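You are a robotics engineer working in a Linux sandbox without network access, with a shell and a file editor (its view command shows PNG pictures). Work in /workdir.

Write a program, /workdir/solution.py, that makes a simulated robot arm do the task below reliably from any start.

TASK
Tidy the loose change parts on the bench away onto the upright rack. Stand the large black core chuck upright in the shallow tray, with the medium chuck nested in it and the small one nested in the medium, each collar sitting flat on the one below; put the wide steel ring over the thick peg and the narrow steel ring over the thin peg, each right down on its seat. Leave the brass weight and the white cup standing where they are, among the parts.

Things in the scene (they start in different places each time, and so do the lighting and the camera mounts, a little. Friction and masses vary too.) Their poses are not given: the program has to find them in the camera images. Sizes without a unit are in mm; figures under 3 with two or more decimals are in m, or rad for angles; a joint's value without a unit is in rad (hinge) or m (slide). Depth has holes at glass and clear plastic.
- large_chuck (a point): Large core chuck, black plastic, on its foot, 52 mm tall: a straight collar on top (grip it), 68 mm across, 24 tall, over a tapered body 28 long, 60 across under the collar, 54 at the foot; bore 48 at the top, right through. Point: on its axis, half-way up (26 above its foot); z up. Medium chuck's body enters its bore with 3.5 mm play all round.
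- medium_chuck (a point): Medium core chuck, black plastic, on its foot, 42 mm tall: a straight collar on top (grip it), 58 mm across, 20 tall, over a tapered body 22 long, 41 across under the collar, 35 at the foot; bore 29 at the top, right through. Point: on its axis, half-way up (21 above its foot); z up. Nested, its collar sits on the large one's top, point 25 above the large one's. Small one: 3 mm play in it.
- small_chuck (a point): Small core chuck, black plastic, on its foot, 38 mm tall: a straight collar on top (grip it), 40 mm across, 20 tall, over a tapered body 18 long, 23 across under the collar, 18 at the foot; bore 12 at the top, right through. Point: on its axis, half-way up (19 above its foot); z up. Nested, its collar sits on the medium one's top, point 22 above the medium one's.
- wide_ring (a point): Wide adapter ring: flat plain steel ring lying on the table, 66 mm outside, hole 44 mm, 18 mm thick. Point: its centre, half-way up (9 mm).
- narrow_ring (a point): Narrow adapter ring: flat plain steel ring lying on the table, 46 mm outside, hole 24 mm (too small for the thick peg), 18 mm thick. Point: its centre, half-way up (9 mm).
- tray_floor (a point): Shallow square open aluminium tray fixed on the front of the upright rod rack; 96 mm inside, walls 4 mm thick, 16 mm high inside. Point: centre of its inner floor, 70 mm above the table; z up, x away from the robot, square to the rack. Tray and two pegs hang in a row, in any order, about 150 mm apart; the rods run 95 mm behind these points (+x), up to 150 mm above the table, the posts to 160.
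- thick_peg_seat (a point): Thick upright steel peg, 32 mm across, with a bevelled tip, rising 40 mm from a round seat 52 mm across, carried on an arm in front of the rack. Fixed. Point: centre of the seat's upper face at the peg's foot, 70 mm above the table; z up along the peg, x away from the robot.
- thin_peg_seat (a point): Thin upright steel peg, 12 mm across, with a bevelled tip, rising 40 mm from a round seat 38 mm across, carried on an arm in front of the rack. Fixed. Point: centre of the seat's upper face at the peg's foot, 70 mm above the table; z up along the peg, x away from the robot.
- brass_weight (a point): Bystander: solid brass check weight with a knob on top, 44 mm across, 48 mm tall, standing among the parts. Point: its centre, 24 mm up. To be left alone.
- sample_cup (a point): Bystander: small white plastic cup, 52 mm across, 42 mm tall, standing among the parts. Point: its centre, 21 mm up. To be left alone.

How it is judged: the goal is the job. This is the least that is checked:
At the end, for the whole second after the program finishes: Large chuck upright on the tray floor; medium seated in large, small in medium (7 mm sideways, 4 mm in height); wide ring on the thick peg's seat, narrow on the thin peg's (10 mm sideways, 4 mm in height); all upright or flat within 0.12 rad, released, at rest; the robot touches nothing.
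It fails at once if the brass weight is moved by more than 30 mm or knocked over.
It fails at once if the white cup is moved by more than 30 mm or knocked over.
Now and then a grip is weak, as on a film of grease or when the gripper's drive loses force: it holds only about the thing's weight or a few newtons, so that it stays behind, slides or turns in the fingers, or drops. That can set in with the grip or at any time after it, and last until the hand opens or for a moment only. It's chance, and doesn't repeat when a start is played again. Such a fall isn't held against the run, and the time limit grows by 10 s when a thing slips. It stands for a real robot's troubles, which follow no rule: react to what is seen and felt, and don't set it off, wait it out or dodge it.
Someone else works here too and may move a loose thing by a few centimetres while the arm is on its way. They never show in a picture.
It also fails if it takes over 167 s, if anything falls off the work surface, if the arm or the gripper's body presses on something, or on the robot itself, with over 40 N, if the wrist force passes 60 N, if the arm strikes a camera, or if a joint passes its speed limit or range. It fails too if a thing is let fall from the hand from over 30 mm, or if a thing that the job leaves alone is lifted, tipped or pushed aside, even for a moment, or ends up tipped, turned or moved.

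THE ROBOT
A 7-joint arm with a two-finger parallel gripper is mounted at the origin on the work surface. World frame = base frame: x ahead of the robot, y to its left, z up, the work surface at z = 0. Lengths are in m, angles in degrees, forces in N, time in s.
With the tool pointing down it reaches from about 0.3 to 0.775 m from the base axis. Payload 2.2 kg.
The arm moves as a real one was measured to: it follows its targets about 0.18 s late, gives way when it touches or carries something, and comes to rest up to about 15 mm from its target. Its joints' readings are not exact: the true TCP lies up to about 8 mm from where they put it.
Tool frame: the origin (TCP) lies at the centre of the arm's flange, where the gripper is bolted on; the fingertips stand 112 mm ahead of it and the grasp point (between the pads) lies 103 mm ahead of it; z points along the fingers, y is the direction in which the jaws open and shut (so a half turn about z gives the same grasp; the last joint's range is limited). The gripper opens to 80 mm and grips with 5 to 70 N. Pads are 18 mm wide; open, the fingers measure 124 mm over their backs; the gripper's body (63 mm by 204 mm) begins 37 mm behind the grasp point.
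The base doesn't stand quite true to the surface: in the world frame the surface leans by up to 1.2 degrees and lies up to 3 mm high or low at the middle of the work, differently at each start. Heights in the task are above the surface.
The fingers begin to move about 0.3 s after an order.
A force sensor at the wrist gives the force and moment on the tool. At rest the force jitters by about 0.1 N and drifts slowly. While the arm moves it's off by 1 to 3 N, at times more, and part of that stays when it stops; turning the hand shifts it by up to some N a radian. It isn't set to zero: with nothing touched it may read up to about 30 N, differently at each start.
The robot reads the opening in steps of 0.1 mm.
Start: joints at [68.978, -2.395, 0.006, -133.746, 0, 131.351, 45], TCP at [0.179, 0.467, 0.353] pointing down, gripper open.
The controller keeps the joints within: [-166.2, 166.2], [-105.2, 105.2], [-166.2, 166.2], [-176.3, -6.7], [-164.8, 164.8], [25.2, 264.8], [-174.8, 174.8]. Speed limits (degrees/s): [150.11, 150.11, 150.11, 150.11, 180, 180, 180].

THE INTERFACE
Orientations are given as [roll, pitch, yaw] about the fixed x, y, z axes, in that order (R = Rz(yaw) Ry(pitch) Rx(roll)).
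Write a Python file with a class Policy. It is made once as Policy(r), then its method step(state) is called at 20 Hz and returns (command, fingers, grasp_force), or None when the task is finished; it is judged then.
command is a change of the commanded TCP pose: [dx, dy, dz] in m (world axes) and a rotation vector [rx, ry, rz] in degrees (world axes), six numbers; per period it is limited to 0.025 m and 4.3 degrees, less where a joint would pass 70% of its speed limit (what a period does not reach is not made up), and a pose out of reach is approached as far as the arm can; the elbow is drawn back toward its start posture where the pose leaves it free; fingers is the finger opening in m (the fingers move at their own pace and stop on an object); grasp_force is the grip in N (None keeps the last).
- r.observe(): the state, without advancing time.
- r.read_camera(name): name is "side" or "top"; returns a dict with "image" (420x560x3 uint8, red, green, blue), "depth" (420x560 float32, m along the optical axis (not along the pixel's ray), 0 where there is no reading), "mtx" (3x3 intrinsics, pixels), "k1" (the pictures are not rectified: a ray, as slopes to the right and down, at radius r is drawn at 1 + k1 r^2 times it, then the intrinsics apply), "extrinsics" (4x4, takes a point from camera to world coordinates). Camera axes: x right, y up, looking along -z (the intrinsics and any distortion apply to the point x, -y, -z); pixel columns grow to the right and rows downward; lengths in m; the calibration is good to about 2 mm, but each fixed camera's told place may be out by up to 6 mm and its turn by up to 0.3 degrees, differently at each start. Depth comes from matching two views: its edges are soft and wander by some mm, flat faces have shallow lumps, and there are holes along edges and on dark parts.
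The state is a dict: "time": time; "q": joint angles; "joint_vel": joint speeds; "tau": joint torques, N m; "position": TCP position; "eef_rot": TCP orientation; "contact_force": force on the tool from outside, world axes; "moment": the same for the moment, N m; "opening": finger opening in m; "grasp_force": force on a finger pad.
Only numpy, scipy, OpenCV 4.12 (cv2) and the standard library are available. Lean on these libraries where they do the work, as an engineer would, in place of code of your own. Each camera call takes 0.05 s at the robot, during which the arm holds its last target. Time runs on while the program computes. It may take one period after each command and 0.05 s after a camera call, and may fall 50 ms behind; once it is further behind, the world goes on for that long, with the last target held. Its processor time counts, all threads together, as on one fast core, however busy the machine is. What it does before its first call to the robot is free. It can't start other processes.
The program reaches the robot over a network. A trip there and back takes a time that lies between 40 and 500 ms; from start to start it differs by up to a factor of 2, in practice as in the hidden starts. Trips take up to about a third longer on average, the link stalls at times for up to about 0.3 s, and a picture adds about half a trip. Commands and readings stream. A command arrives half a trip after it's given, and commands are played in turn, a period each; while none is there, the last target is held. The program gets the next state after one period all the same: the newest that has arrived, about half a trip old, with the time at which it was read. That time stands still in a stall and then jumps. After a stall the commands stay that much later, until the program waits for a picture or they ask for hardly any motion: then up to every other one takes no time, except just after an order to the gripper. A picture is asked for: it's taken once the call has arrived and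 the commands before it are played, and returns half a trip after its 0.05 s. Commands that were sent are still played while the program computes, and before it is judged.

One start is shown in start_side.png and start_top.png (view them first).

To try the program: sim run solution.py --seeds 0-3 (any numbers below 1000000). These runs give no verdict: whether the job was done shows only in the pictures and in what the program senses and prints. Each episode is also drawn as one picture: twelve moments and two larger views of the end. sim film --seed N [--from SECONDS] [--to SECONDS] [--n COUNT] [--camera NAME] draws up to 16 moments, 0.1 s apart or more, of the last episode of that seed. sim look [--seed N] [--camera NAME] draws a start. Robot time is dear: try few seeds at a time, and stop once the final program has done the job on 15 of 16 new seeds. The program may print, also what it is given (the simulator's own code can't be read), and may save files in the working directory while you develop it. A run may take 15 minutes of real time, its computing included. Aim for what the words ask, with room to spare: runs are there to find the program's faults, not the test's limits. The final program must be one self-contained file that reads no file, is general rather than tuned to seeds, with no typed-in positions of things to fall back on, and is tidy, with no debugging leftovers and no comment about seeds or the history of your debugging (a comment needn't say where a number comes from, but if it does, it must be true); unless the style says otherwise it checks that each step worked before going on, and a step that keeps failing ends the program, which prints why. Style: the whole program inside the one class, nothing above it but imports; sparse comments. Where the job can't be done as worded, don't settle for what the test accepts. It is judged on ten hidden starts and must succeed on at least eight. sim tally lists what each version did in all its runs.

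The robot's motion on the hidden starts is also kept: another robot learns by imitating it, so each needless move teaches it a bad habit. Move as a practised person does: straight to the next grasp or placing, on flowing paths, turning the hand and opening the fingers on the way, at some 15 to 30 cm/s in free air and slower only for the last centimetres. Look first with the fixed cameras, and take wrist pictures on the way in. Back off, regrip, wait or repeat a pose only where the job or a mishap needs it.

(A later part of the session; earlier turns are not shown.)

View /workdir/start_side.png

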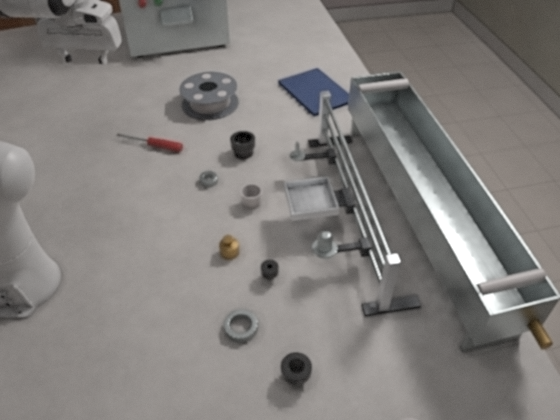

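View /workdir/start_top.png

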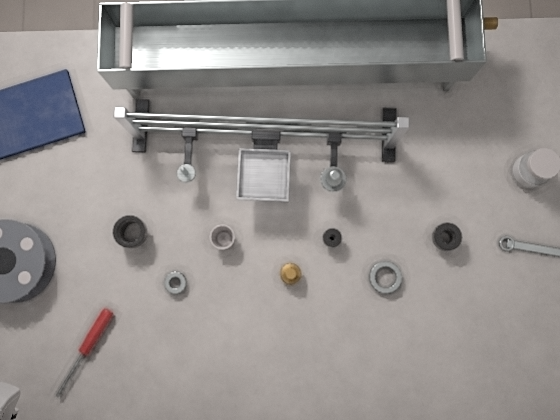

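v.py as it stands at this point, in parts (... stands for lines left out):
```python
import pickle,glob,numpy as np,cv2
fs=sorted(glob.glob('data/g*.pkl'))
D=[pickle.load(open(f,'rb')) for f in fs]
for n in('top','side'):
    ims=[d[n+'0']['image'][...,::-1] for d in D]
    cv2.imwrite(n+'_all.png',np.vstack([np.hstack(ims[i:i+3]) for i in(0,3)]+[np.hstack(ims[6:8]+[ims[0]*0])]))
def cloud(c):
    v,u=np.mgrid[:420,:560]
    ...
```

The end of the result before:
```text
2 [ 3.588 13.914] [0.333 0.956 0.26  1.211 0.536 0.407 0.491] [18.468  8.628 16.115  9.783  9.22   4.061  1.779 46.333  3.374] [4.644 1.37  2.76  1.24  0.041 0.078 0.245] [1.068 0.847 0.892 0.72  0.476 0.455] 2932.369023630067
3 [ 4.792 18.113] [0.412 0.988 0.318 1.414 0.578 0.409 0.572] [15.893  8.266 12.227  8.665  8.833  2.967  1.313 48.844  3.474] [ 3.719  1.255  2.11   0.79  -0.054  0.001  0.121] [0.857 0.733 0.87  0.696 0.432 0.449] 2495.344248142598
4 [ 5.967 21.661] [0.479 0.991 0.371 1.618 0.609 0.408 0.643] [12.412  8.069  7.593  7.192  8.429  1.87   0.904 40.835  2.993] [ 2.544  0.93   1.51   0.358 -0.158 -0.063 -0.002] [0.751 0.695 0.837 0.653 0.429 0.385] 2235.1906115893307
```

```bash
cd /workdir; cat > solution.py <<'E'
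import itertools
from types import SimpleNamespace

import cv2
import numpy as np
from scipy import ndimage
from scipy.spatial.transform import Rotation


class Policy:
    """Puts the rings on their pegs, then nests the chucks in the tray.

    Positions are in the bench frame: the top camera's world, levelled so that the bench is z = 0.
    The arm is tied to that frame by watching the black cap on its wrist.
    """

    class Mishap(Exception):
        pass

    class GiveUp(Exception):
        pass

    # outline: (radius, height) from the foot up; grip: height of the grasp point above the foot
    PARTS = {
        "wide_ring": dict(outline=[(.033, 0), (.033, .018)], bore=.022, grip=.012, on="thick_peg"),
        "narrow_ring": dict(outline=[(.023, 0), (.023, .018)], bore=.012, grip=.012, on="thin_peg"),
        "large_chuck": dict(outline=[(.027, 0), (.034, .028), (.034, .052)], bore=.024, grip=.040, on="tray"),
        "medium_chuck": dict(outline=[(.0175, 0), (.029, .022), (.029, .042)], bore=.0145, grip=.035,
                             on="large_chuck"),
        "small_chuck": dict(outline=[(.009, 0), (.020, .018), (.020, .038)], bore=.006, grip=.031,
                            on="medium_chuck"),
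        "brass_weight": dict(outline=[(.022, 0), (.022, .034)], bore=0, tall=.048),
        "sample_cup": dict(outline=[(.022, 0), (.026, .042)], bore=.022),
    }
    SEATS = {"thick_peg": (.026, .016), "thin_peg": (.019, .006)}  # seat and peg radii
    RACK_Z, PEG_LENGTH = .070, .040
    GRASP_AHEAD, TIP_AHEAD = .103, .009
    DT, SPEED, ACCEL, GRIP_FORCE = .05, .28, .6, 40.
    DH = [(0, .333, 0), (0, 0, -90), (0, .316, 90), (.0825, 0, 90), (-.0825, .384, -90), (0, 0, 90),
          (.088, .107, 90)]
    JOINT_STIFFNESS = np.diag([40., 30, 50, 25, 35, 25, 10])
    TOOL_STIFFNESS = np.diag([600., 600, 600, 21, 21, 21])
    FRICTION = np.array([.48, 1., .37, 1.6, .6, .41, .64])
    CAP_CENTRE, CAP_TILT, CAP_RADII, CAP_DOME = np.array([-.002, 0, -.180]), -.227, (.0339, .0327), .004
    GRID_X, GRID_Y, CELL = np.arange(.2, .82, .002), np.arange(-.56, .56, .002), .002

    def __init__(self, r):
        self.r = r
        self.rays = {}
        self.bench = np.eye(4)
        self.parts, self.fixtures, self.patches = {}, {}, {}
        self.done = []
        # Kalman filter over joint offsets, camera shift and camera turn
        self.calib = np.zeros(13)
        self.calib_cov = np.diag(np.r_[[.004] * 7, [.004] * 3, [.003] * 3] ** 2)
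        self.sense(r.observe())
        self.sent_pos = self.state["position"].copy()
        self.sent_rot = Rotation.from_euler("xyz", self.state["eef_rot"], degrees=True)
        self.boost, self.trim = np.zeros(7), np.zeros(3)
        self.trimming = np.zeros(3)
        self.fingers, self.held = .08, None
        self.job = self.run()

    def step(self, state):
        self.sense(state)
        try:
            next(self.job)
        except StopIteration:
            return None
        except self.GiveUp as why:
            print("Stopped:", why)
            return None
        return self.servo(), self.fingers, self.GRIP_FORCE

    # ---------------------------------------------------------------- arm

    def kinematics(self, q):
        frame, axes, origins = np.eye(4), [], []
        for (a, d, twist), angle in zip(self.DH, np.radians(q)):
            c, s, ct, st = np.cos(angle), np.sin(angle), np.cos(np.radians(twist)), np.sin(np.radians(twist))
            frame = frame @ [[c, -s, 0, a], [s * ct, c * ct, -st, -d * st], [s * st, c * st, ct, d * ct],
                             [0, 0, 0, 1]]
            axes.append(frame[:3, 2])
            origins.append(frame[:3, 3])
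        return frame, np.array(axes), np.array(origins)

    def lever(self, point):
        return np.cross(self.axes, point - self.origins).T

    def calib_rows(self, point):
        """How the calibration errors displace a point of the hand, given in the base frame."""
        return np.hstack([self.lever(point), np.eye(3), np.cross(np.eye(3), point - [.41, 0, 1.22]).T])

    def learn(self, rows, error, sigma):
        spread = rows @ self.calib_cov @ rows.T + np.diag(np.square(sigma))
        gain = self.calib_cov @ rows.T @ np.linalg.inv(spread)
        self.calib = self.calib + gain @ (error - rows @ self.calib)
        self.calib_cov = self.calib_cov - gain @ rows @ self.calib_cov
        self.sense(self.state)

    def to_bench(self, point):
        return self.bench[:3, :3] @ point + self.bench[:3, 3]

    def sense(self, state):
        self.state = state
        flange, self.axes, self.origins = self.kinematics(state["q"])
        self.nominal = flange[:3, 3] + self.GRASP_AHEAD * flange[:3, 2]
        self.pos = self.to_bench(self.nominal + self.calib_rows(self.nominal) @ self.calib)
        self.rot = Rotation.from_matrix(self.bench[:3, :3]) * Rotation.from_euler(
            "xyz", state["eef_rot"], degrees=True)
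        self.speed = np.linalg.norm(self.lever(self.nominal) @ np.radians(state["joint_vel"]))
        self.force = np.asarray(state["contact_force"], float)

    def servo(self):
        """Command that takes the grasp point to ref_pos and the hand to ref_rot despite joint friction."""
        to_base = Rotation.from_matrix(self.bench[:3, :3].T)
        error = to_base.apply(self.ref_pos - self.pos)
        rot = to_base * self.ref_rot
        tcp = self.nominal + error - rot.apply([0, 0, self.GRASP_AHEAD])
        jac = np.vstack([self.lever(self.origins[-1]), self.axes.T])
        stiffness = jac.T @ self.TOOL_STIFFNESS @ jac + self.JOINT_STIFFNESS
        gap = np.r_[tcp - self.origins[-1], to_base.apply((self.ref_rot * self.rot.inv()).as_rotvec())]
        pull = stiffness @ np.linalg.pinv(jac) @ gap
        self.boost += .4 * (np.clip(pull / (.2 * self.FRICTION), -1, 1) - self.boost)
        lead = jac @ np.linalg.solve(stiffness, .8 * self.FRICTION * self.boost)
        self.trim = np.clip(self.trim + .08 * self.trimming * np.clip(error, -.003, .003), -.012, .012)
        move = tcp + lead[:3] + self.trim - self.sent_pos
        turn = (Rotation.from_rotvec(lead[3:]) * rot * self.sent_rot.inv()).as_rotvec()
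        move *= min(1, .022 / max(np.linalg.norm(move), 1e-9))
        turn *= min(1, .07 / max(np.linalg.norm(turn), 1e-9))
        self.sent_pos = self.sent_pos + move
        self.sent_rot = Rotation.from_rotvec(turn) * self.sent_rot
        return np.r_[move, np.degrees(turn)]

    @staticmethod
    def down(yaw):
        return Rotation.from_euler("xyz", [np.pi, 0, yaw])

    # ------------------------------------------------------------- vision

    def look(self, name):
        shot = self.r.read_camera(name)
        self.sense(self.r.observe())
        return self.make_view(name, shot)

    def make_view(self, name, shot):
        if name not in self.rays:
            pixels = np.indices(shot["depth"].shape)[::-1].reshape(2, -1).T.astype(np.float32)
            slopes = cv2.undistortPoints(pixels[:, None], shot["mtx"], np.array([shot["k1"], 0, 0, 0]))
            slopes = slopes.reshape(*shot["depth"].shape, 2)
            self.rays[name] = np.dstack([slopes[..., 0], -slopes[..., 1], -np.ones_like(shot["depth"])])
        pose = self.bench @ shot["extrinsics"]
        valid = shot["depth"] > 0
        cloud = cv2.transform(self.rays[name] * shot["depth"][..., None], pose[:3])
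        weight = cv2.GaussianBlur(valid.astype(np.float32), (0, 0), 2)
        filled = cv2.GaussianBlur(cloud[..., 2] * valid, (0, 0), 2) / np.maximum(weight, 1e-6)
        image = shot["image"].astype(np.float32)
        tone = np.log(cv2.GaussianBlur(image, (0, 0), .6) + 20)
        slope = [cv2.Scharr(tone, cv2.CV_32F, *order, scale=1 / 32) for order in ((1, 0), (0, 1))]
        return SimpleNamespace(name=name, pose=pose, mtx=shot["mtx"], k1=shot["k1"], image=image, tone=tone,
                               slope=slope, valid=valid, cloud=cloud,
                               height=np.where(valid, cloud[..., 2], filled))

    @staticmethod
    def project(view, points):
        local = (np.asarray(points) - view.pose[:3, 3]) @ view.pose[:3, :3]
        ray = local[..., :2] * [1, -1] / -local[..., 2:]
        ray = ray * (1 + view.k1 * (ray ** 2).sum(-1, keepdims=True))
        return ray * np.diag(view.mtx)[:2] + view.mtx[:2, 2]

    @staticmethod
    def sample(image, pixels):
        return cv2.remap(image, np.ascontiguousarray(pixels, np.float32), None, cv2.INTER_LINEAR)

    def slide(self, view, point, shift):
        """Level displacement of a point that moves its image by so many pixels."""
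        image = self.project(view, point + np.array([[0, 0, 0], [.001, 0, 0], [0, .001, 0]]))
        return np.r_[.001 * np.linalg.solve((image[1:] - image[0]).T, shift), 0]

    @staticmethod
    def circle(centre, radius, count=48):
        angle = np.linspace(0, 2 * np.pi, count, endpoint=False)
        return centre + np.c_[np.cos(angle), np.sin(angle), 0 * angle] * np.r_[np.resize(radius, 2), 0]

    def contour(self, view, loop):
        pixels = self.project(view, loop)
        along = np.roll(pixels, -1, 0) - np.roll(pixels, 1, 0)
        normals = along[:, ::-1] * [1, -1] / np.linalg.norm(along, axis=1, keepdims=True)
        return pixels, normals * np.sign(np.sum(normals * (pixels - pixels.mean(0))))

    def silhouette(self, view, loops):
        pixels = self.project(view, np.vstack(loops))
        normals = self.circle(0, 1.)[:, :2]
        return pixels[np.argmax(pixels @ normals.T, 0)], normals

    def fit_edges(self, view, pixels, normals, reach, dark=False):
        """Image shift that lays an outline best on the picture's edges, and how well it lies there."""
        best = np.zeros(2)
        for span, stride in ((reach, 1.), (1., .25), (.2, .1)):
            offsets = np.arange(-span, span + stride / 2, stride)
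            shifts = best + np.stack(np.meshgrid(offsets, offsets), -1).reshape(-1, 2)
            gx, gy = (self.sample(s, shifts[:, None] + pixels) for s in view.slope)
            nx, ny = normals.T.astype(np.float32)[..., None]
            across, along = gx * nx + gy * ny, gx * ny - gy * nx
            strength = across.mean(-1) if dark else np.linalg.norm(across, axis=-1) / 3 ** .5
            strength = np.maximum(strength - .5 * np.abs(along.mean(-1)), 0)
            scores = np.sqrt(strength).mean(1)
            best = shifts[np.argmax(scores)]
        return best, scores.max()

    def fit_part(self, view, name, foot, reach=4):
        part = self.PARTS[name]
        loops = [self.circle(foot + [0, 0, z], radius, 96) for radius, z in part["outline"]]
        if "chuck" in name or not part["bore"]:
            pixels, normals = self.silhouette(view, loops)
        else:
            radius, top = part["outline"][-1]
            rims = [self.contour(view, self.circle(foot + [0, 0, top], r)) for r in (radius, part["bore"])]
            pixels, normals = map(np.vstack, zip(*rims))
        shift, score = self.fit_edges(view, pixels, normals, reach, dark="chuck" in name)
        return foot + self.slide(view, foot + [0, 0, self.tall(name)], shift), score

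    def width(self, name):
        return 2 * self.PARTS[name]["outline"][-1][0]

    def tall(self, name):
        return self.PARTS[name].get("tall", self.PARTS[name]["outline"][-1][1])

    def level(self, shot):
        view = self.make_view("top", shot)
        points = view.cloud[view.valid][::7]
        points = points[(abs(points[:, 0] - .47) < .25) & (abs(points[:, 1]) < .42)]
        terms, plane = np.c_[points[:, :2], np.ones(len(points))], np.zeros(3)
        for band in (.03, .012, .006, .005):
            near = abs(points[:, 2] - terms @ plane) < band
            plane = np.linalg.lstsq(terms[near], points[near, 2], rcond=None)[0]
        turn = Rotation.align_vectors([[0, 0, 1]], [[-plane[0], -plane[1], 1]])[0].as_matrix()
        self.bench[:3, :3], self.bench[:3, 3] = turn, -turn[:, 2] * plane[2]
        self.sense(self.state)

    def grid(self, z):
        x, y = np.meshgrid(self.GRID_X, self.GRID_Y, indexing="ij")
        return np.dstack([x, y, np.full_like(x, z)])

    def match_relief(self, view, z, template, mask):
        """Root mean square misfit of a height template at each grid point, seen at height z."""
        heights = np.clip(self.sample(view.height, self.project(view, self.grid(z))), -.01, z + .04)
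        template = cv2.GaussianBlur(template.astype(np.float32), (0, 0), 2.1)
        mask = mask.astype(np.float32)
        misfit = (cv2.filter2D(heights ** 2, -1, mask) - 2 * cv2.filter2D(heights, -1, template * mask)
                  + np.sum(template ** 2 * mask))
        return np.sqrt(np.maximum(misfit, 0) / np.sum(template ** 2 * mask))

    def hollows(self, misfit, limit, count):
        rows, cols = np.nonzero((misfit == cv2.erode(misfit, np.ones((11, 11)))) & (misfit < limit))
        order = np.argsort(misfit[rows, cols])[:count]
        return [(np.array([self.GRID_X[rows[i]], self.GRID_Y[cols[i]], 0]), misfit[rows[i], cols[i]])
                for i in order]

    def find_rack(self, view):
        x, y = (np.indices((71, 71)) - 35) * self.CELL
        square = np.maximum(abs(x), abs(y))
        tray = self.match_relief(view, .075, .073 * (square < .052), (square < .07) & (x < .045))
        found = self.hollows(tray, .4, 1)
        if not found:
            raise self.GiveUp("the tray is not to be seen")
        self.fixtures["tray"] = found[0][0] + [0, 0, self.RACK_Z]
        radius = np.hypot(x, y)
        for name, (seat, peg) in self.SEATS.items():
            template = (self.RACK_Z * (radius < seat) + self.PEG_LENGTH * (radius < peg)
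                        + .06 * (radius >= seat) * (x > 0) * (abs(y) < .007))
            misfit = self.match_relief(view, .08, template, radius < .04)
            fits = []
            for spot, cost in self.hollows(misfit, .6, 8):
                others = np.array(list(self.fixtures.values())) - spot
                if abs(others[0, 0]) < .05 and abs(others[0, 1]) < .38 and abs(others[:, 1]).min() > .1:
                    fits.append(spot + [0, 0, self.RACK_Z])
            if not fits:
                raise self.GiveUp(f"the {name} is not to be seen")
            loops = [self.circle(fits[0] - [0, 0, drop], seat, 96) for drop in (0, .004)]
            shift, _ = self.fit_edges(view, *self.silhouette(view, loops), 4)
            self.fixtures[name] = fits[0] + self.slide(view, fits[0], shift)
        row = np.array(list(self.fixtures.values()))
        self.rack_yaw = -np.arctan(np.polyfit(row[:, 1], row[:, 0], 1)[0])

    def sightings(self, view, name):
        """Places on the bench where a part may be standing, each with a cost."""
        part = self.PARTS[name]
        outer, top = part["outline"][-1]
        radius = np.hypot(*(np.indices((51, 51)) - 25)) * self.CELL
        template = top * (radius < outer) * (radius >= part["bore"])
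        if not part["bore"]:
            template = template + (part["tall"] - top) * (radius < .009)
        misfit = self.match_relief(view, top, template, radius < outer + .012)
        bench_grey = np.median(view.image[::8, ::8])
        found = []
        for spot, cost in self.hollows(misfit, .65, 5):
            foot, edges = self.fit_part(view, name, spot)
            face = self.circle(foot + [0, 0, top], (outer + part["bore"]) / 2)
            red, green, blue = np.median(self.sample(view.image, self.project(view, face)[None])[0], 0)
            colour = ("red" if green < .55 * red else "brass" if blue < .65 * red
                      else "black" if green < .55 * bench_grey else "grey")
            if colour == ("black" if "chuck" in name else "brass" if "brass" in name else "grey"):
                found.append((cost - edges, foot))
            elif colour in ("black", "grey") and "brass" not in name:
                found.append((cost - edges + .3, foot))
        return sorted(found, key=lambda sighting: sighting[0])

    def find_parts(self, view, names):
        """Best joint choice of sightings in which no two parts share a place."""
        options = [self.sightings(view, name)[:3] + [(.45, None)] for name in names]
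        best = [np.inf, None]

        def extend(chosen, cost):
            if len(chosen) == len(names):
                if cost < best[0]:
                    best[:] = cost, chosen
                return
            for price, foot in options[len(chosen)]:
                if foot is None or all(f is None or np.linalg.norm(f - foot) > .035 for f in chosen):
                    extend(chosen + [foot], cost + price)

        extend([], 0)
        return dict(zip(names, best[1]))

    def map_fixed_things(self, view):
        """Points of everything that stands up from the bench, save the loose parts and the arm."""
        steady = cv2.medianBlur(view.height, 5)
        points = view.cloud[view.valid & (steady > .01) & (view.height < .22)]
        for name, foot in self.parts.items():
            points = points[np.linalg.norm(points[:, :2] - foot[:2], axis=1) > self.width(name) / 2 + .016]
        for name, centre in self.fixtures.items():
            points = points[abs(points[:, :2] - centre[:2]).max(1) > (.066 if name == "tray" else .04)]
        points = points[np.argsort(-points[:, 2])]
        points = [points[np.unique(np.round(points[:, :2] / .008), axis=0, return_index=True)[1]]]
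        x, y = np.meshgrid(*[np.linspace(-.052, .052, 11)] * 2)
        tray = np.c_[x.ravel(), y.ravel(), np.full(x.size, .016)]
        points.append(self.fixtures["tray"] + Rotation.from_euler("z", self.rack_yaw).apply(tray))
        for name, (seat, peg) in self.SEATS.items():
            points.append(self.circle(self.fixtures[name], seat, 16))
            points.append(self.circle(self.fixtures[name] + [0, 0, self.PEG_LENGTH], peg, 12))
        self.fixed_things = np.vstack(points)

    def watch_wrist(self, view):
        """Correct the calibration from where the wrist's cap is seen; the arm must be still."""
        frame = self.kinematics(np.r_[self.state["q"][:6], 0])[0]
        nominal = frame[:3, :3] @ self.CAP_CENTRE + frame[:3, 3]
        rows = self.bench[:3, :3] @ self.calib_rows(nominal)
        axes = self.bench[:3, :3] @ frame[:3, :3] @ Rotation.from_euler("y", self.CAP_TILT).as_matrix()
        centre = self.to_bench(nominal) + rows @ self.calib
        rim = centre + self.circle(0, self.CAP_RADII, 64) @ axes.T
        pixels, normals = self.contour(view, rim)
        inside = np.all((pixels > 4) & (pixels < np.array(view.height.shape[::-1]) - 5), 1)
        if inside.mean() < .7 or self.speed > .015:
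            return False
        shift, score = self.fit_edges(view, pixels[inside], normals[inside], 12, dark=True)
        centre = centre + self.slide(view, centre, shift)
        face = np.vstack([self.circle(0, r, 24) for r in (.005, .009, .013, .017)]) @ axes.T + centre
        col, row = np.clip(np.round(self.project(view, face)).astype(int), 0, [559, 419]).T
        points = view.cloud[row, col][view.valid[row, col]]
        if score < .3 or len(points) < 20:
            return False
        ray = (centre - view.pose[:3, 3]) / np.linalg.norm(centre - view.pose[:3, 3])
        centre = centre + ray * (np.median((points - centre) @ axes[:, 2]) + self.CAP_DOME) / (ray @ axes[:, 2])
        basis = np.linalg.svd(ray[None])[2]
        self.learn(basis @ rows, basis @ (centre - self.to_bench(nominal)), [.0015, .0005, .0005])
        return True

    def texture(self, view):
        grey = view.tone.mean(2)
        return grey - cv2.GaussianBlur(grey, (0, 0), 4)

    def remember_looks(self, view):
        texture = self.texture(view)
        for name, foot in self.parts.items():
            centre = foot + [0, 0, self.tall(name) / 2]
            pixel = self.project(view, centre)
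            half = int(np.linalg.norm(self.project(view, centre + [self.width(name) / 2, 0, 0]) - pixel) + 5)
            patch = cv2.getRectSubPix(texture, (2 * half + 1,) * 2, tuple(pixel))
            self.patches[name] = None if self.hidden(view, name) else (patch, centre)

    def hidden(self, view, name):
        foot = self.parts[name]
        rim = self.circle(foot + [0, 0, self.tall(name) / 2], self.width(name) / 2)
        return np.mean(self.sample(view.height, self.project(view, rim)[None]) > foot[2] + .065) > .1

    def track(self, view, name):
        """Follow a part that has been pushed along the bench; False if it is not to be found."""
        if self.patches.get(name) is None or self.hidden(view, name):
            return True
        patch, origin = self.patches[name]
        reach = 36
        pixel = self.project(view, origin)
        window = cv2.getRectSubPix(self.texture(view), (len(patch) + 2 * reach,) * 2, tuple(pixel))
        scores = cv2.matchTemplate(window, patch, cv2.TM_CCOEFF_NORMED)
        scores = cv2.resize(scores, None, fx=5, fy=5, interpolation=cv2.INTER_CUBIC)
        _, score, _, peak = cv2.minMaxLoc(scores)
        centre = origin
        for _ in range(2):
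            centre = centre + self.slide(view, centre, pixel + (np.array(peak) - 2) / 5 - reach
                                         - self.project(view, centre))
        foot = centre - [0, 0, self.tall(name) / 2]
        self.note("track", name, score, (foot - self.parts[name]) * 1e3)
        if score < .55:
            return False
        if np.linalg.norm(foot - self.parts[name]) > .004:
            self.parts[name] = foot
        return True

    def note(self, *a):
        pass

    # ------------------------------------------------------------- motion

    def obstacles(self, without=None):
        points = [self.fixed_things]
        for name, foot in self.parts.items():
            if name != without:
                for share in (1, .5):
                    points.append(self.circle(foot + [0, 0, self.tall(name)], share * self.width(name) / 2, 20))
        return np.vstack(points)

    def hand_boxes(self, opening):
        """Half length, half width, rounding and underside of the hand's pieces about the grasp point."""
        boxes = [(.011, opening / 2 + .022, 0, -self.TIP_AHEAD), (.032, .102, 0, .037)]
        if self.held:
            boxes.append((0, 0, self.width(self.held) / 2, -self.PARTS[self.held]["grip"]))
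        return boxes

    @staticmethod
    def box_gaps(points, places, yaws, box):
        x, y = np.moveaxis(points[None, :, :2] - places[:, None, :2], 2, 0)
        c, s = np.cos(yaws)[:, None], np.sin(yaws)[:, None]
        return np.hypot(np.maximum(abs(c * x + s * y) - box[0], 0),
                        np.maximum(abs(c * y - s * x) - box[1], 0)) - box[2]

    def grasp_yaw(self, name, point, opening):
        points = self.obstacles(without=name)
        points = points[np.linalg.norm(points[:, :2] - point[:2], axis=1) < .15]
        turns = np.radians(np.arange(-80, 91, 10))
        room = np.full(len(turns), .015)
        for box in self.hand_boxes(opening):
            high = points[points[:, 2] > point[2] + box[3] - .008]
            gaps = self.box_gaps(high, np.tile(point, (len(turns), 1)), self.rack_yaw + turns, box)
            room = np.minimum(room, gaps.min(1, initial=1))
        best = np.argmax(room - .003 * abs(turns))
        if room[best] < .002:
            raise self.GiveUp(f"no room to grip the {name}")
        return self.rack_yaw + turns[best]

    def arch(self, goal, yaw):
        """Lowest smooth path that rises from here, clears everything and comes straight down on the goal."""
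        start = self.ref_pos
        t = np.linspace(0, 1, 41)
        share = t * t * (3 - 2 * t)
        path = start + share[:, None] * (goal - start)
        yaws = self.ref_yaw + share * (yaw - self.ref_yaw)
        points = self.obstacles(without=self.held)
        low, high = path[:, :2].min(0) - .13, path[:, :2].max(0) + .13
        points = points[np.all((points[:, :2] > low) & (points[:, :2] < high), 1)]
        floor = np.zeros(len(t))
        for box in self.hand_boxes(max(self.fingers, self.state["opening"])):
            under = self.box_gaps(points, path, yaws, box) < .014
            floor = np.maximum(floor, np.where(under, points[:, 2], 0).max(1, initial=0) - box[3])
        first, last = max(start[2], floor[0] + .008), max(goal[2], floor[-1] + .012)
        floor += .008 + .014 * np.sin(np.pi * t)
        span = np.linalg.norm((goal - start)[:2])
        rise, fall = (g.ravel()[:, None] for g in np.meshgrid(*[np.arange(0, .26, .01)] * 2))
        heights = ((1 - t) ** 3 * first + 3 * t * (1 - t) ** 2 * (first + rise)
                   + 3 * t * t * (1 - t) * (last + fall) + t ** 3 * last)
        length = np.hypot(np.diff(heights), span * np.diff(share)).sum(1)
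        blunt = (fall[:, 0] < min(.04, span / 2)) | (rise[:, 0] < min(.04, span / 2) * (first > start[2]))
        path[:, 2] = heights[np.argmin(length + blunt + 100 * np.maximum(floor - heights, 0).max(1))]
        return np.vstack([start, path]), np.r_[self.ref_yaw, yaws]

    def follow(self, path, yaws, end_speed=0., stop=None):
        """Run along a path at a smooth pace; stop(index) may cut it short."""
        chords = np.hypot(np.linalg.norm(np.diff(path, axis=0), axis=1), .22 * np.diff(yaws)) + 1e-9
        along = np.r_[0, np.cumsum(chords)]
        covered, speed = 0., self.ref_speed
        self.trimming = np.zeros(3)
        while covered < along[-1]:
            braking = np.sqrt(end_speed ** 2 + 2 * .7 * self.ACCEL * (along[-1] - covered))
            speed = max(min(speed + self.ACCEL * self.DT, self.SPEED, braking), .02)
            covered = min(covered + speed * self.DT, along[-1])
            self.ref_pos = np.array([np.interp(covered, along, axis) for axis in path.T])
            self.ref_yaw = np.interp(covered, along, yaws)
            self.ref_rot = self.down(self.ref_yaw)
            self.ref_speed = speed
            yield
            self.check_hold()
            if stop and stop(np.searchsorted(along, covered)):
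                return True
        self.ref_speed = end_speed
        return False

    def check_hold(self):
        if self.held and abs(self.state["opening"] - self.width(self.held)) > .003:
            raise self.Mishap(f"the {self.held} slipped from the fingers")

    def settle(self, limit=1.5):
        for _ in range(int(limit / self.DT)):
            if self.speed < .008 and np.linalg.norm(self.ref_pos - self.pos) < .01:
                break
            yield

    def descend(self, goal, pace, threshold=4.5):
        """Go down to the goal once lined up over it, at pace(height left). Returns the force if something is met."""
        rest = self.force
        lined_up, waited = False, 0
        while waited < 50:
            push = self.force - rest
            if push[2] > threshold or np.linalg.norm(push) > 3 * threshold:
                self.ref_speed, self.trimming = 0., np.zeros(3)
                self.ref_pos = self.pos.copy()
                return push
            rest = rest + np.clip(push, -.05, .05) * 2
            off = np.linalg.norm((goal - self.pos)[:2])
            left = self.ref_pos[2] - goal[2]
            if left < 1e-4 and self.pos[2] - goal[2] < .002:
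                break
            lined_up = lined_up or off < .002 or waited > 30
            waited += left < 1e-4 or not lined_up
            wanted = min(pace(left), .015 + 3 * left) * lined_up
            self.ref_speed = min(wanted, self.ref_speed + self.ACCEL * self.DT)
            step = np.clip((goal - self.ref_pos)[:2], -.003, .003)
            self.ref_pos = self.ref_pos + np.r_[step, -min(left, self.ref_speed * self.DT)]
            self.trimming = np.array([1, 1, left < 1e-4]) * (off < .005 or self.speed < .01)
            yield
            self.check_hold()
        self.ref_speed, self.trimming = 0., np.zeros(3)
        return None

    def rise(self, by):
        yield from self.follow(np.array([self.ref_pos, self.ref_pos + [0, 0, by]]), np.full(2, self.ref_yaw))

    def move_fingers(self, opening):
        """Order the fingers, and check the calibration while they get going."""
        self.fingers = opening
        for _ in range(4):
            yield
        self.watch_wrist(self.look("top"))

    # ---------------------------------------------------------------- job

    def last_clear_view(self, path, yaws, name):
        """Index of the last point of a path from which the arm does not hide a part from the side camera."""
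        centre = self.parts[name] + [0, 0, self.tall(name) / 2]
        ray = centre + np.linspace(0, .6, 80)[:, None] * (self.side_eye - centre)
        above = ray[None, :, 2] - path[:, None, 2]
        margin = self.width(name) / 2 + .008
        blocked = np.zeros(len(path), bool)
        for box, low, high in (((.032, .102, 0), .037, .13), ((.011, .062, 0), -.009, .037)):
            blocked |= np.any((self.box_gaps(ray, path, yaws, box) < margin)
                              & (above > low - .7 * margin) & (above < high), 1)
        bearing = np.arctan2(path[:, 1], path[:, 0])
        forearm = path - .13 * np.c_[np.cos(bearing), np.sin(bearing), 0 * bearing]
        blocked |= np.any((self.box_gaps(ray, forearm, bearing, (.12, .02, .05)) < margin)
                          & (above > .14) & (above < .34), 1)
        clear = np.nonzero(~blocked)[0]
        return clear[-1] if len(clear) else len(path) - 1

    def pick(self, name):
        grip = np.array([0, 0, self.PARTS[name]["grip"]])
        opening = min(.08, self.width(name) + .03)
        point = self.parts[name] + grip
        yaw = self.grasp_yaw(name, point, opening)
        hover = point
        if not self.calibrated:
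            hover = np.r_[point[0], np.clip(point[1], -.29, .29), point[2]]
            hover[2] += .04
        path, yaws = self.arch(hover, yaw)
        look_at = self.last_clear_view(path, yaws, name)
        look_point = path[look_at]
        seen = []

        def on_the_way(index):
            if self.pos[2] > path[1, 2] - .005:
                self.fingers = opening
            if not seen and index >= look_at:
                seen.append(self.track(self.look("side"), name))
                return not seen[0] or np.any(self.parts[name] + grip != point)

        if (yield from self.follow(path, yaws, stop=on_the_way)):
            if not seen[0]:
                raise self.Mishap(f"the {name} is no longer where it was")
            point = self.parts[name] + grip
            yaw = self.grasp_yaw(name, point, opening)
            self.fingers = opening
            yield from self.follow(*self.arch(point, yaw))
        self.fingers = opening
        if not self.calibrated:
            yield from self.settle()
            self.calibrated = self.watch_wrist(self.look("top"))
            if not self.calibrated:
                raise self.Mishap("the wrist was not seen")
            yield from self.follow(*self.arch(point, yaw))
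        self.note("descend", name, point)
        push = yield from self.descend(point, lambda left: .07, threshold=6)
        self.note("down", name, push, (self.pos - point) * 1e3)
        if self.pos[2] - point[2] > .006:
            raise self.Mishap(f"the fingers met something over the {name}")
        yield from self.move_fingers(0.)
        for _ in range(40):
            before = self.state["opening"], self.state["time"]
            yield
            if (self.state["time"] > before[1] and before[0] < opening - .003
                    and before[0] - self.state["opening"] < .0003):
                break
        self.note("gripped", name, self.state["opening"], self.state["grasp_force"], (self.pos - point) * 1e3)
        if abs(self.state["opening"] - self.width(name)) > .002:
            raise self.Mishap(f"the fingers missed the {name}")
        self.held = name
        # The jaws centre the part along y only.
        self.in_hand = self.rot.inv().apply(self.parts[name] - self.pos) * [1, 0, 1]

    def destination(self, name):
        base = self.PARTS[name]["on"]
        if base in self.fixtures:
            return self.fixtures[base].copy()
        return self.parts[base] + [0, 0, self.tall(base) - self.PARTS[name]["outline"][1][1]]

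    def place(self, name):
        foot = self.destination(name)
        goal = foot - self.down(self.rack_yaw).apply(self.in_hand)
        yield from self.follow(*self.arch(goal, self.rack_yaw))
        self.note("over", name, goal)
        push = yield from self.descend(goal - [0, 0, .008], lambda left: .045 if left > .014 else .025)
        self.note("touch", name, push, (self.pos - goal) * 1e3)
        if self.pos[2] - goal[2] > .012:
            raise self.Mishap(f"the {name} did not go down")
        self.held = None
        yield from self.move_fingers(min(.08, self.width(name) + .016))
        self.parts[name] = np.r_[(self.pos + self.rot.apply(self.in_hand))[:2], foot[2]]
        self.note("left", name, (self.parts[name] - foot) * 1e3, self.nominal, self.state["q"])
        for _ in range(30):
            if self.state["opening"] > self.width(name) + .004:
                break
            yield
        self.done.append(name)

    def survey(self):
        shot = self.r.read_camera("top")
        self.level(shot)
        top = self.make_view("top", shot)
        self.find_rack(top)
        self.parts = self.find_parts(top, list(self.PARTS))
        for name, foot in self.parts.items():
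            if foot is None:
                raise self.GiveUp(f"the {name} is not to be seen")
        self.map_fixed_things(top)

    def run(self):
        self.survey()
        side = self.look("side")
        self.side_eye = side.pose[:3, 3]
        self.remember_looks(side)
        self.ref_pos, self.ref_rot, self.ref_speed = self.pos.copy(), self.rot, 0.
        self.ref_yaw = self.rot.as_euler("xyz")[2]
        self.calibrated = False
        rings = sorted(["wide_ring", "narrow_ring"], key=lambda name: -self.parts[name][1])
        for name in rings + ["large_chuck", "medium_chuck", "small_chuck"]:
            try:
                yield from self.pick(name)
                yield from self.place(name)
            except self.Mishap as why:
                self.note("MISHAP", why)
                self.held = None
                for _ in range(20):
                    yield
                self.look("side")
                break
        yield from self.follow(*self.arch(np.array([.36, self.pos[1], .2]), self.rack_yaw))
        yield from self.settle()
        self.look("side")
        top = self.look("top")
        self.watch_wrist(top)
        for name in self.done:
            foot, score = self.fit_part(top, name, self.parts[name])
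            self.note("final", name, (foot - self.parts[name]) * 1e3, (foot - self.destination(name)) * 1e3, score)
E
cat > tp.py <<'E'
import pickle,glob,numpy as np,cv2,time,sys
from solution import Policy
np.set_printoptions(precision=3,suppress=True,linewidth=200)
class Rb:
    def __init__(s,d):s.d=d
    def observe(s):return s.d['state']
    def read_camera(s,n):return s.d[n+'0']
rows=[]
for f in sorted(glob.glob('data/g*.pkl'))[int(sys.argv[1]):int(sys.argv[2])]:
    d=pickle.load(open(f,'rb'));p=Policy(Rb(d));t=time.process_time();p.survey();print('t',time.process_time()-t,np.degrees(p.rack_yaw),p.fixtures,len(p.fixed_things))
    top=p.look('top');r=[]
    for n in p.PARTS:
        print('  ',n,p.parts[n],[round(float(c),2) for c,f in p.sightings(top,n)])
    for n,f in list(p.parts.items())+list(p.fixtures.items())[1:]:
        if n in p.PARTS:R,z=p.PARTS[n]['outline'][-1];L=[p.circle(f+[0,0,z],x,24) for x in(R,p.PARTS[n]['bore'])]
        else:L=[p.circle(f,p.SEATS[n][0],24),p.circle(f+[0,0,.04],p.SEATS[n][1]*.6,8)]
        u=p.project(top,np.vstack(L));c=np.round(u.mean(0));t=cv2.resize(cv2.getRectSubPix(top.image[...,::-1].copy(),(41,41),tuple(c)),None,fx=5,fy=5,interpolation=cv2.INTER_CUBIC)
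        t=np.clip((t-t.mean())*1.7+128,0,255).astype('u1')
        for x in (u-c+20)*5+2: cv2.circle(t,(round(x[0]),round(x[1])),1,(0,255,0),-1)
        r.append(t)
    rows.append(np.hstack(r))
cv2.imwrite('a.png',np.vstack(rows))
E
python3 tp.py 0 8
```

```text
Traceback (most recent call last):
  File "/workdir/tp.py", line 10, in <module>
    d=pickle.load(open(f,'rb'));p=Policy(Rb(d));t=time.process_time();p.survey();print('t',time.process_time()-t,np.degrees(p.rack_yaw),p.fixtures,len(p.fixed_things))
                                                                      ~~~~~~~~^^
  File "/workdir/solution.py", line 650, in survey
    raise self.GiveUp(f"the {name} is not to be seen")
solution.Policy.GiveUp: the sample_cup is not to be seen
```

```bash
cd /workdir; cat > t2.py <<'E'
exec(open('tp.py').read().split('rows=[]')[0])
for f in sorted(glob.glob('data/g*.pkl'))[:3]:
    d=pickle.load(open(f,'rb'));p=Policy(Rb(d));p.level(d['top0']);top=p.look('top')
    for n in p.PARTS: print(n,[(round(float(c),2),f[:2]) for c,f in p.sightings(top,n)])
    print(np.median(top.image[::8,::8]))
E
python3 t2.py
```

```text
wide_ring [(0.28, array([0.531, 0.095]))]
narrow_ring [(0.04, array([0.431, 0.214]))]
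large_chuck [(-0.0, array([0.515, 0.315]))]
medium_chuck [(-0.11, array([ 0.439, -0.002])), (0.72, array([ 0.514, -0.117])), (0.74, array([0.764, 0.445])), (0.84, array([0.757, 0.479])), (0.85, array([0.736, 0.546]))]
small_chuck [(-0.21, array([ 0.534, -0.328])), (0.39, array([0.288, 0.383])), (0.67, array([0.427, 0.201])), (0.71, array([0.758, 0.437]))]
brass_weight [(-0.13, array([ 0.429, -0.207])), (0.38, array([0.291, 0.382]))]
sample_cup []
148.0
wide_ring [(0.14, array([ 0.526, -0.31 ]))]
narrow_ring [(0.25, array([ 0.542, -0.102]))]
large_chuck [(-0.2, array([0.526, 0.115]))]
medium_chuck [(-0.2, array([0.449, 0.227])), (0.43, array([0.78, 0.45])), (0.67, array([ 0.439, -0.002])), (0.89, array([0.822, 0.527])), (0.92, array([0.81 , 0.551]))]
small_chuck [(-0.16, array([0.526, 0.323])), (0.41, array([0.76 , 0.479])), (0.71, array([0.774, 0.44 ]))]
brass_weight [(-0.1, array([ 0.442, -0.217]))]
sample_cup []
140.0
wide_ring [(0.05, array([0.533, 0.324]))]
narrow_ring [(-0.02, array([ 0.539, -0.107]))]
large_chuck [(-0.04, array([0.453, 0.233]))]
medium_chuck [(-0.25, array([0.531, 0.124])), (0.55, array([0.764, 0.493])), (0.61, array([ 0.434, -0.24 ]))]
small_chuck [(-0.16, array([ 0.531, -0.332])), (0.49, array([0.815, 0.45 ]))]
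brass_weight [(0.0, array([ 0.453, -0.014])), (0.47, array([0.334, 0.364]))]
sample_cup [(0.19, array([0.532, 0.311]))]
144.0
```

```bash
cd /workdir; cat > t2.py <<'E'
exec(open('tp.py').read().split('rows=[]')[0])
np.set_printoptions(precision=0)
for f,cup in zip(sorted(glob.glob('data/g*.pkl'))[:3],[(.523,-.11,0),(.446,.005,0),(.434,-.239,0)]):
    d=pickle.load(open(f,'rb'));p=Policy(Rb(d));p.level(d['top0']);top=p.look('top')
    for n in p.PARTS:
        f=p.sightings(top,n)[0][1] if 'cup' not in n else p.fit_part(top,n,np.array(cup),7)[0]
        H=[p.sample(top.height,p.project(top,p.circle(f+[0,0,p.tall(n)],r))[None]) for r in np.arange(0,.046,.003)]
        print('%13s'%n,np.array([h.mean() for h in H])*1e3,np.array([h.std() for h in H])*1e3)
E
python3 t2.py
```

```text
    wide_ring [-4. -5. -4. -3. -3. -2.  2.  5.  8. 10. 11. 10.  6.  4.  2.  1.] [0. 2. 1. 2. 2. 3. 4. 4. 4. 3. 2. 4. 5. 5. 3. 3.]
  narrow_ring [ 4.  4.  6.  9. 13. 15. 12.  9.  5.  2.  1.  1.  0.  0. -1. -0.] [0. 3. 3. 4. 3. 2. 2. 3. 3. 3. 2. 2. 2. 2. 2. 2.]
  large_chuck [-3. -1.  1.  2.  4.  8. 14. 22. 32. 41. 41. 32. 20. 10.  4.  1.] [ 0.  2.  4.  5.  8. 10. 13. 12.  8.  4.  3.  7.  8.  7.  5.  3.]
 medium_chuck [ 1.  3.  8. 14. 21. 28. 33. 33. 28. 19. 11.  5.  2.  1.  1.  1.] [ 0.  4.  7. 10. 11. 10.  7.  3.  5.  7.  6.  4.  3.  3.  2.  2.]
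  small_chuck [24. 28. 32. 34. 35. 31. 25. 16.  7.  2. -1. -1. -1. -1. -1. -1.] [0. 2. 1. 2. 2. 3. 3. 3. 2. 2. 2. 3. 2. 2. 2. 2.]
 brass_weight [47. 45. 44. 41. 37. 33. 27. 20. 12.  6.  1. -1. -2. -1. -2. -1.] [0. 2. 1. 3. 3. 3. 4. 5. 5. 4. 3. 2. 3. 3. 2. 2.]
   sample_cup [ 3.  3.  4.  6.  7. 10. 14. 17. 17. 13.  8.  4.  2.  1.  0.  0.] [0. 1. 2. 2. 3. 4. 5. 6. 5. 3. 4. 3. 3. 3. 3. 3.]
    wide_ring [ 1.  2.  2.  2.  4.  5.  7.  9. 11. 12. 11.  9.  6.  3.  1. -0.] [0. 2. 2. 2. 3. 3. 4. 4. 3. 2. 4. 5. 5. 4. 3. 2.]
  narrow_ring [ 2.  1.  3.  7.  9. 12. 10.  6.  2. -1. -2. -3. -2. -1. -2. -1.] [0. 1. 2. 3. 2. 2. 3. 4. 3. 3. 2. 2. 2. 2. 2. 2.]
  large_chuck [ 2. -0. -1. -0.  1.  3.  8. 17. 28. 37. 37. 31. 19.  9.  3.  1.] [0. 1. 1. 2. 2. 2. 3. 5. 7. 6. 3. 7. 8. 6. 3. 2.]
 medium_chuck [-2. -1.  2.  9. 18. 27. 34. 36. 34. 27. 17.  8.  3.  1.  0.  0.] [0. 2. 3. 5. 6. 4. 2. 3. 4. 7. 7. 5. 3. 2. 2. 2.]
  small_chuck [27. 27. 30. 32. 31. 30. 25. 17.  9.  3.  0. -1. -0. -0. -0.  0.] [0. 3. 3. 2. 3. 7. 9. 8. 6. 3. 2. 2. 2. 2. 2. 3.]
 brass_weight [43. 45. 42. 38. 33. 28. 21. 14.  8.  4.  2.  1.  1.  0.  1.  0.] [0. 2. 4. 5. 5. 5. 6. 4. 3. 2. 2. 2. 3. 2. 3. 2.]
   sample_cup [ 3.  2.  3.  4.  7. 11. 15. 17. 18. 13.  7.  3.  2.  1.  0.  1.] [0. 2. 2. 3. 3. 5. 6. 4. 4. 6. 5. 4. 3. 3. 3. 3.]
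    wide_ring [ 0.  0. -1. -0.  1.  3.  7. 11. 14. 13. 10.  7.  4.  1.  0. -0.] [0. 1. 2. 2. 2. 2. 2. 2. 2. 2. 3. 3. 3. 3. 3. 3.]
  narrow_ring [ 1.  3.  4.  6. 10. 13. 13. 11.  8.  4.  2.  2.  2.  1.  1.  1.] [0. 2. 4. 4. 4. 3. 2. 2. 2. 2. 1. 2. 2. 2. 2. 2.]
  large_chuck [-1. -2. -1. -0.  2.  7. 16. 26. 36. 40. 36. 28. 18.  9.  4.  1.] [ 0.  1.  2.  1.  2.  5.  8. 10.  7.  3.  8. 11.  9.  5.  3.  3.]
 medium_chuck [ 3.  2.  5. 10. 16. 23. 31. 35. 34. 28. 18.  8.  3.  1.  0.  0.] [0. 2. 4. 6. 8. 7. 5. 2. 2. 4. 4. 4. 2. 2. 3. 2.]
  small_chuck [30. 31. 33. 35. 34. 29. 21. 13.  6.  3.  1.  0.  0.  0.  0.  0.] [0. 2. 3. 2. 3. 4. 5. 5. 5. 4. 3. 2. 2. 3. 2. 2.]
 brass_weight [45. 43. 41. 36. 32. 26. 20. 13.  7.  3.  0. -1. -0. -1. -1. -1.] [0. 2. 4. 5. 6. 6. 6. 6. 5. 4. 3. 2. 2. 2. 2. 2.]
   sample_cup [ 7.  7.  7.  8.  9. 11. 15. 19. 20. 17. 10.  4.  2.  0. -0. -1.] [0. 1. 2. 2. 3. 5. 6. 5. 5. 7. 6. 4. 2. 2. 2. 2.]
```

```bash
cd /workdir; python3 - <<'E'
s=open('solution.py').read()
s=s.replace('''                  + np.sum(template ** 2 * mask))
''','''                  + np.sum(template ** 2 * mask))
        offset = cv2.filter2D(heights, -1, mask) / mask.sum() - np.average(template, weights=mask)
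        misfit -= mask.sum() * np.minimum(offset ** 2, .004 ** 2)  # the depth image has lumps
''')
s=s.replace("bore=.022),\n    }","bore=.020),\n    }").replace("outline=[(.022, 0), (.026, .042)]","outline=[(.022, 0), (.025, .042)]")
s=s.replace("np.arange(.2, .82, .002), np.arange(-.56, .56, .002)","np.arange(.2, .72, .002), np.arange(-.5, .5, .002)").replace("foot, reach=4","foot, reach=5").replace("misfit, .65, 5","misfit, .7, 5")
open('solution.py','w').write(s)
E
python3 tp.py 0 8
```

View /workdir/a.png

```text
t 0.90987733 -1.6250001021691476 {'tray': array([ 0.658, -0.02 ,  0.07 ]), 'thick_peg': array([ 0.656, -0.166,  0.07 ]), 'thin_peg': array([0.664, 0.129, 0.07 ])} 3372
   wide_ring [0.531 0.095 0.   ] [0.28, 0.53, 0.59, 0.61, 0.65]
   narrow_ring [0.431 0.214 0.   ] [0.04, 0.53, 0.54, 0.54, 0.58]
   large_chuck [0.515 0.315 0.   ] [-0.06, 0.71]
   medium_chuck [ 0.439 -0.002  0.   ] [-0.12, 0.69]
   small_chuck [ 0.534 -0.328  0.   ] [-0.23, 0.36, 0.62]
   brass_weight [ 0.429 -0.207  0.   ] [-0.14]
   sample_cup [ 0.518 -0.107  0.   ] [0.14]
t 0.6139706350000003 -0.47938268778138954 {'tray': array([0.66 , 0.182, 0.07 ]), 'thick_peg': array([ 0.657, -0.122,  0.07 ]), 'thin_peg': array([0.66 , 0.032, 0.07 ])} 3298
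   wide_ring [ 0.526 -0.31   0.   ] [0.13, 0.58]
   narrow_ring [ 0.542 -0.102  0.   ] [0.07, 0.37, 0.5, 0.55, 0.6]
   large_chuck [0.526 0.115 0.   ] [-0.22, 0.69]
   medium_chuck [0.449 0.227 0.   ] [-0.2, 0.64, 0.77]
   small_chuck [0.526 0.323 0.   ] [-0.17, 0.7]
   brass_weight [ 0.442 -0.217  0.   ] [-0.11]
   sample_cup [0.444 0.006 0.   ] [0.09, 0.44]
t 0.7415870670000002 -0.414279115798729 {'tray': array([0.658, 0.002, 0.07 ]), 'thick_peg': array([0.66, 0.16, 0.07]), 'thin_peg': array([ 0.658, -0.15 ,  0.07 ])} 3225
   wide_ring [0.533 0.324 0.   ] [0.05, 0.54, 0.56, 0.61, 0.62]
   narrow_ring [ 0.539 -0.107  0.   ] [-0.03, 0.53, 0.58, 0.58, 0.58]
   large_chuck [0.453 0.233 0.   ] [-0.07, 0.75, 0.88]
   medium_chuck [0.531 0.124 0.   ] [-0.25, 0.57, 0.68]
   small_chuck [ 0.531 -0.332  0.   ] [-0.16, 0.82]
   brass_weight [ 0.453 -0.014  0.   ] [-0.02, 0.43]
   sample_cup [ 0.434 -0.227  0.   ] [0.19, 0.21, 0.37, 0.59]
t 0.814263145 0.9765150716535765 {'tray': array([0.632, 0.02 , 0.07 ]), 'thick_peg': array([0.631, 0.16 , 0.07 ]), 'thin_peg': array([ 0.636, -0.126,  0.07 ])} 3262
   wide_ring [ 0.533 -0.314  0.   ] [0.09, 0.51, 0.6, 0.6, 0.62]
   narrow_ring [0.523 0.106 0.   ] [0.04, 0.37, 0.46, 0.57, 0.57]
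   large_chuck [0.521 0.352 0.   ] [-0.01, 0.69]
   medium_chuck [ 0.442 -0.217  0.   ] [-0.18, 0.73, 0.74]
   small_chuck [ 0.513 -0.104  0.   ] [-0.2, 0.61]
   brass_weight [0.432 0.018 0.   ] [-0.13]
   sample_cup [0.431 0.225 0.   ] [0.29, 0.32, 0.38]
Traceback (most recent call last):
  File "/workdir/tp.py", line 10, in <module>
    d=pickle.load(open(f,'rb'));p=Policy(Rb(d));t=time.process_time();p.survey();print('t',time.process_time()-t,np.degrees(p.rack_yaw),p.fixtures,len(p.fixed_things))
                                                                      ~~~~~~~~^^
  File "/workdir/solution.py", line 652, in survey
    raise self.GiveUp(f"the {name} is not to be seen")
solution.Policy.GiveUp: the sample_cup is not to be seen
```

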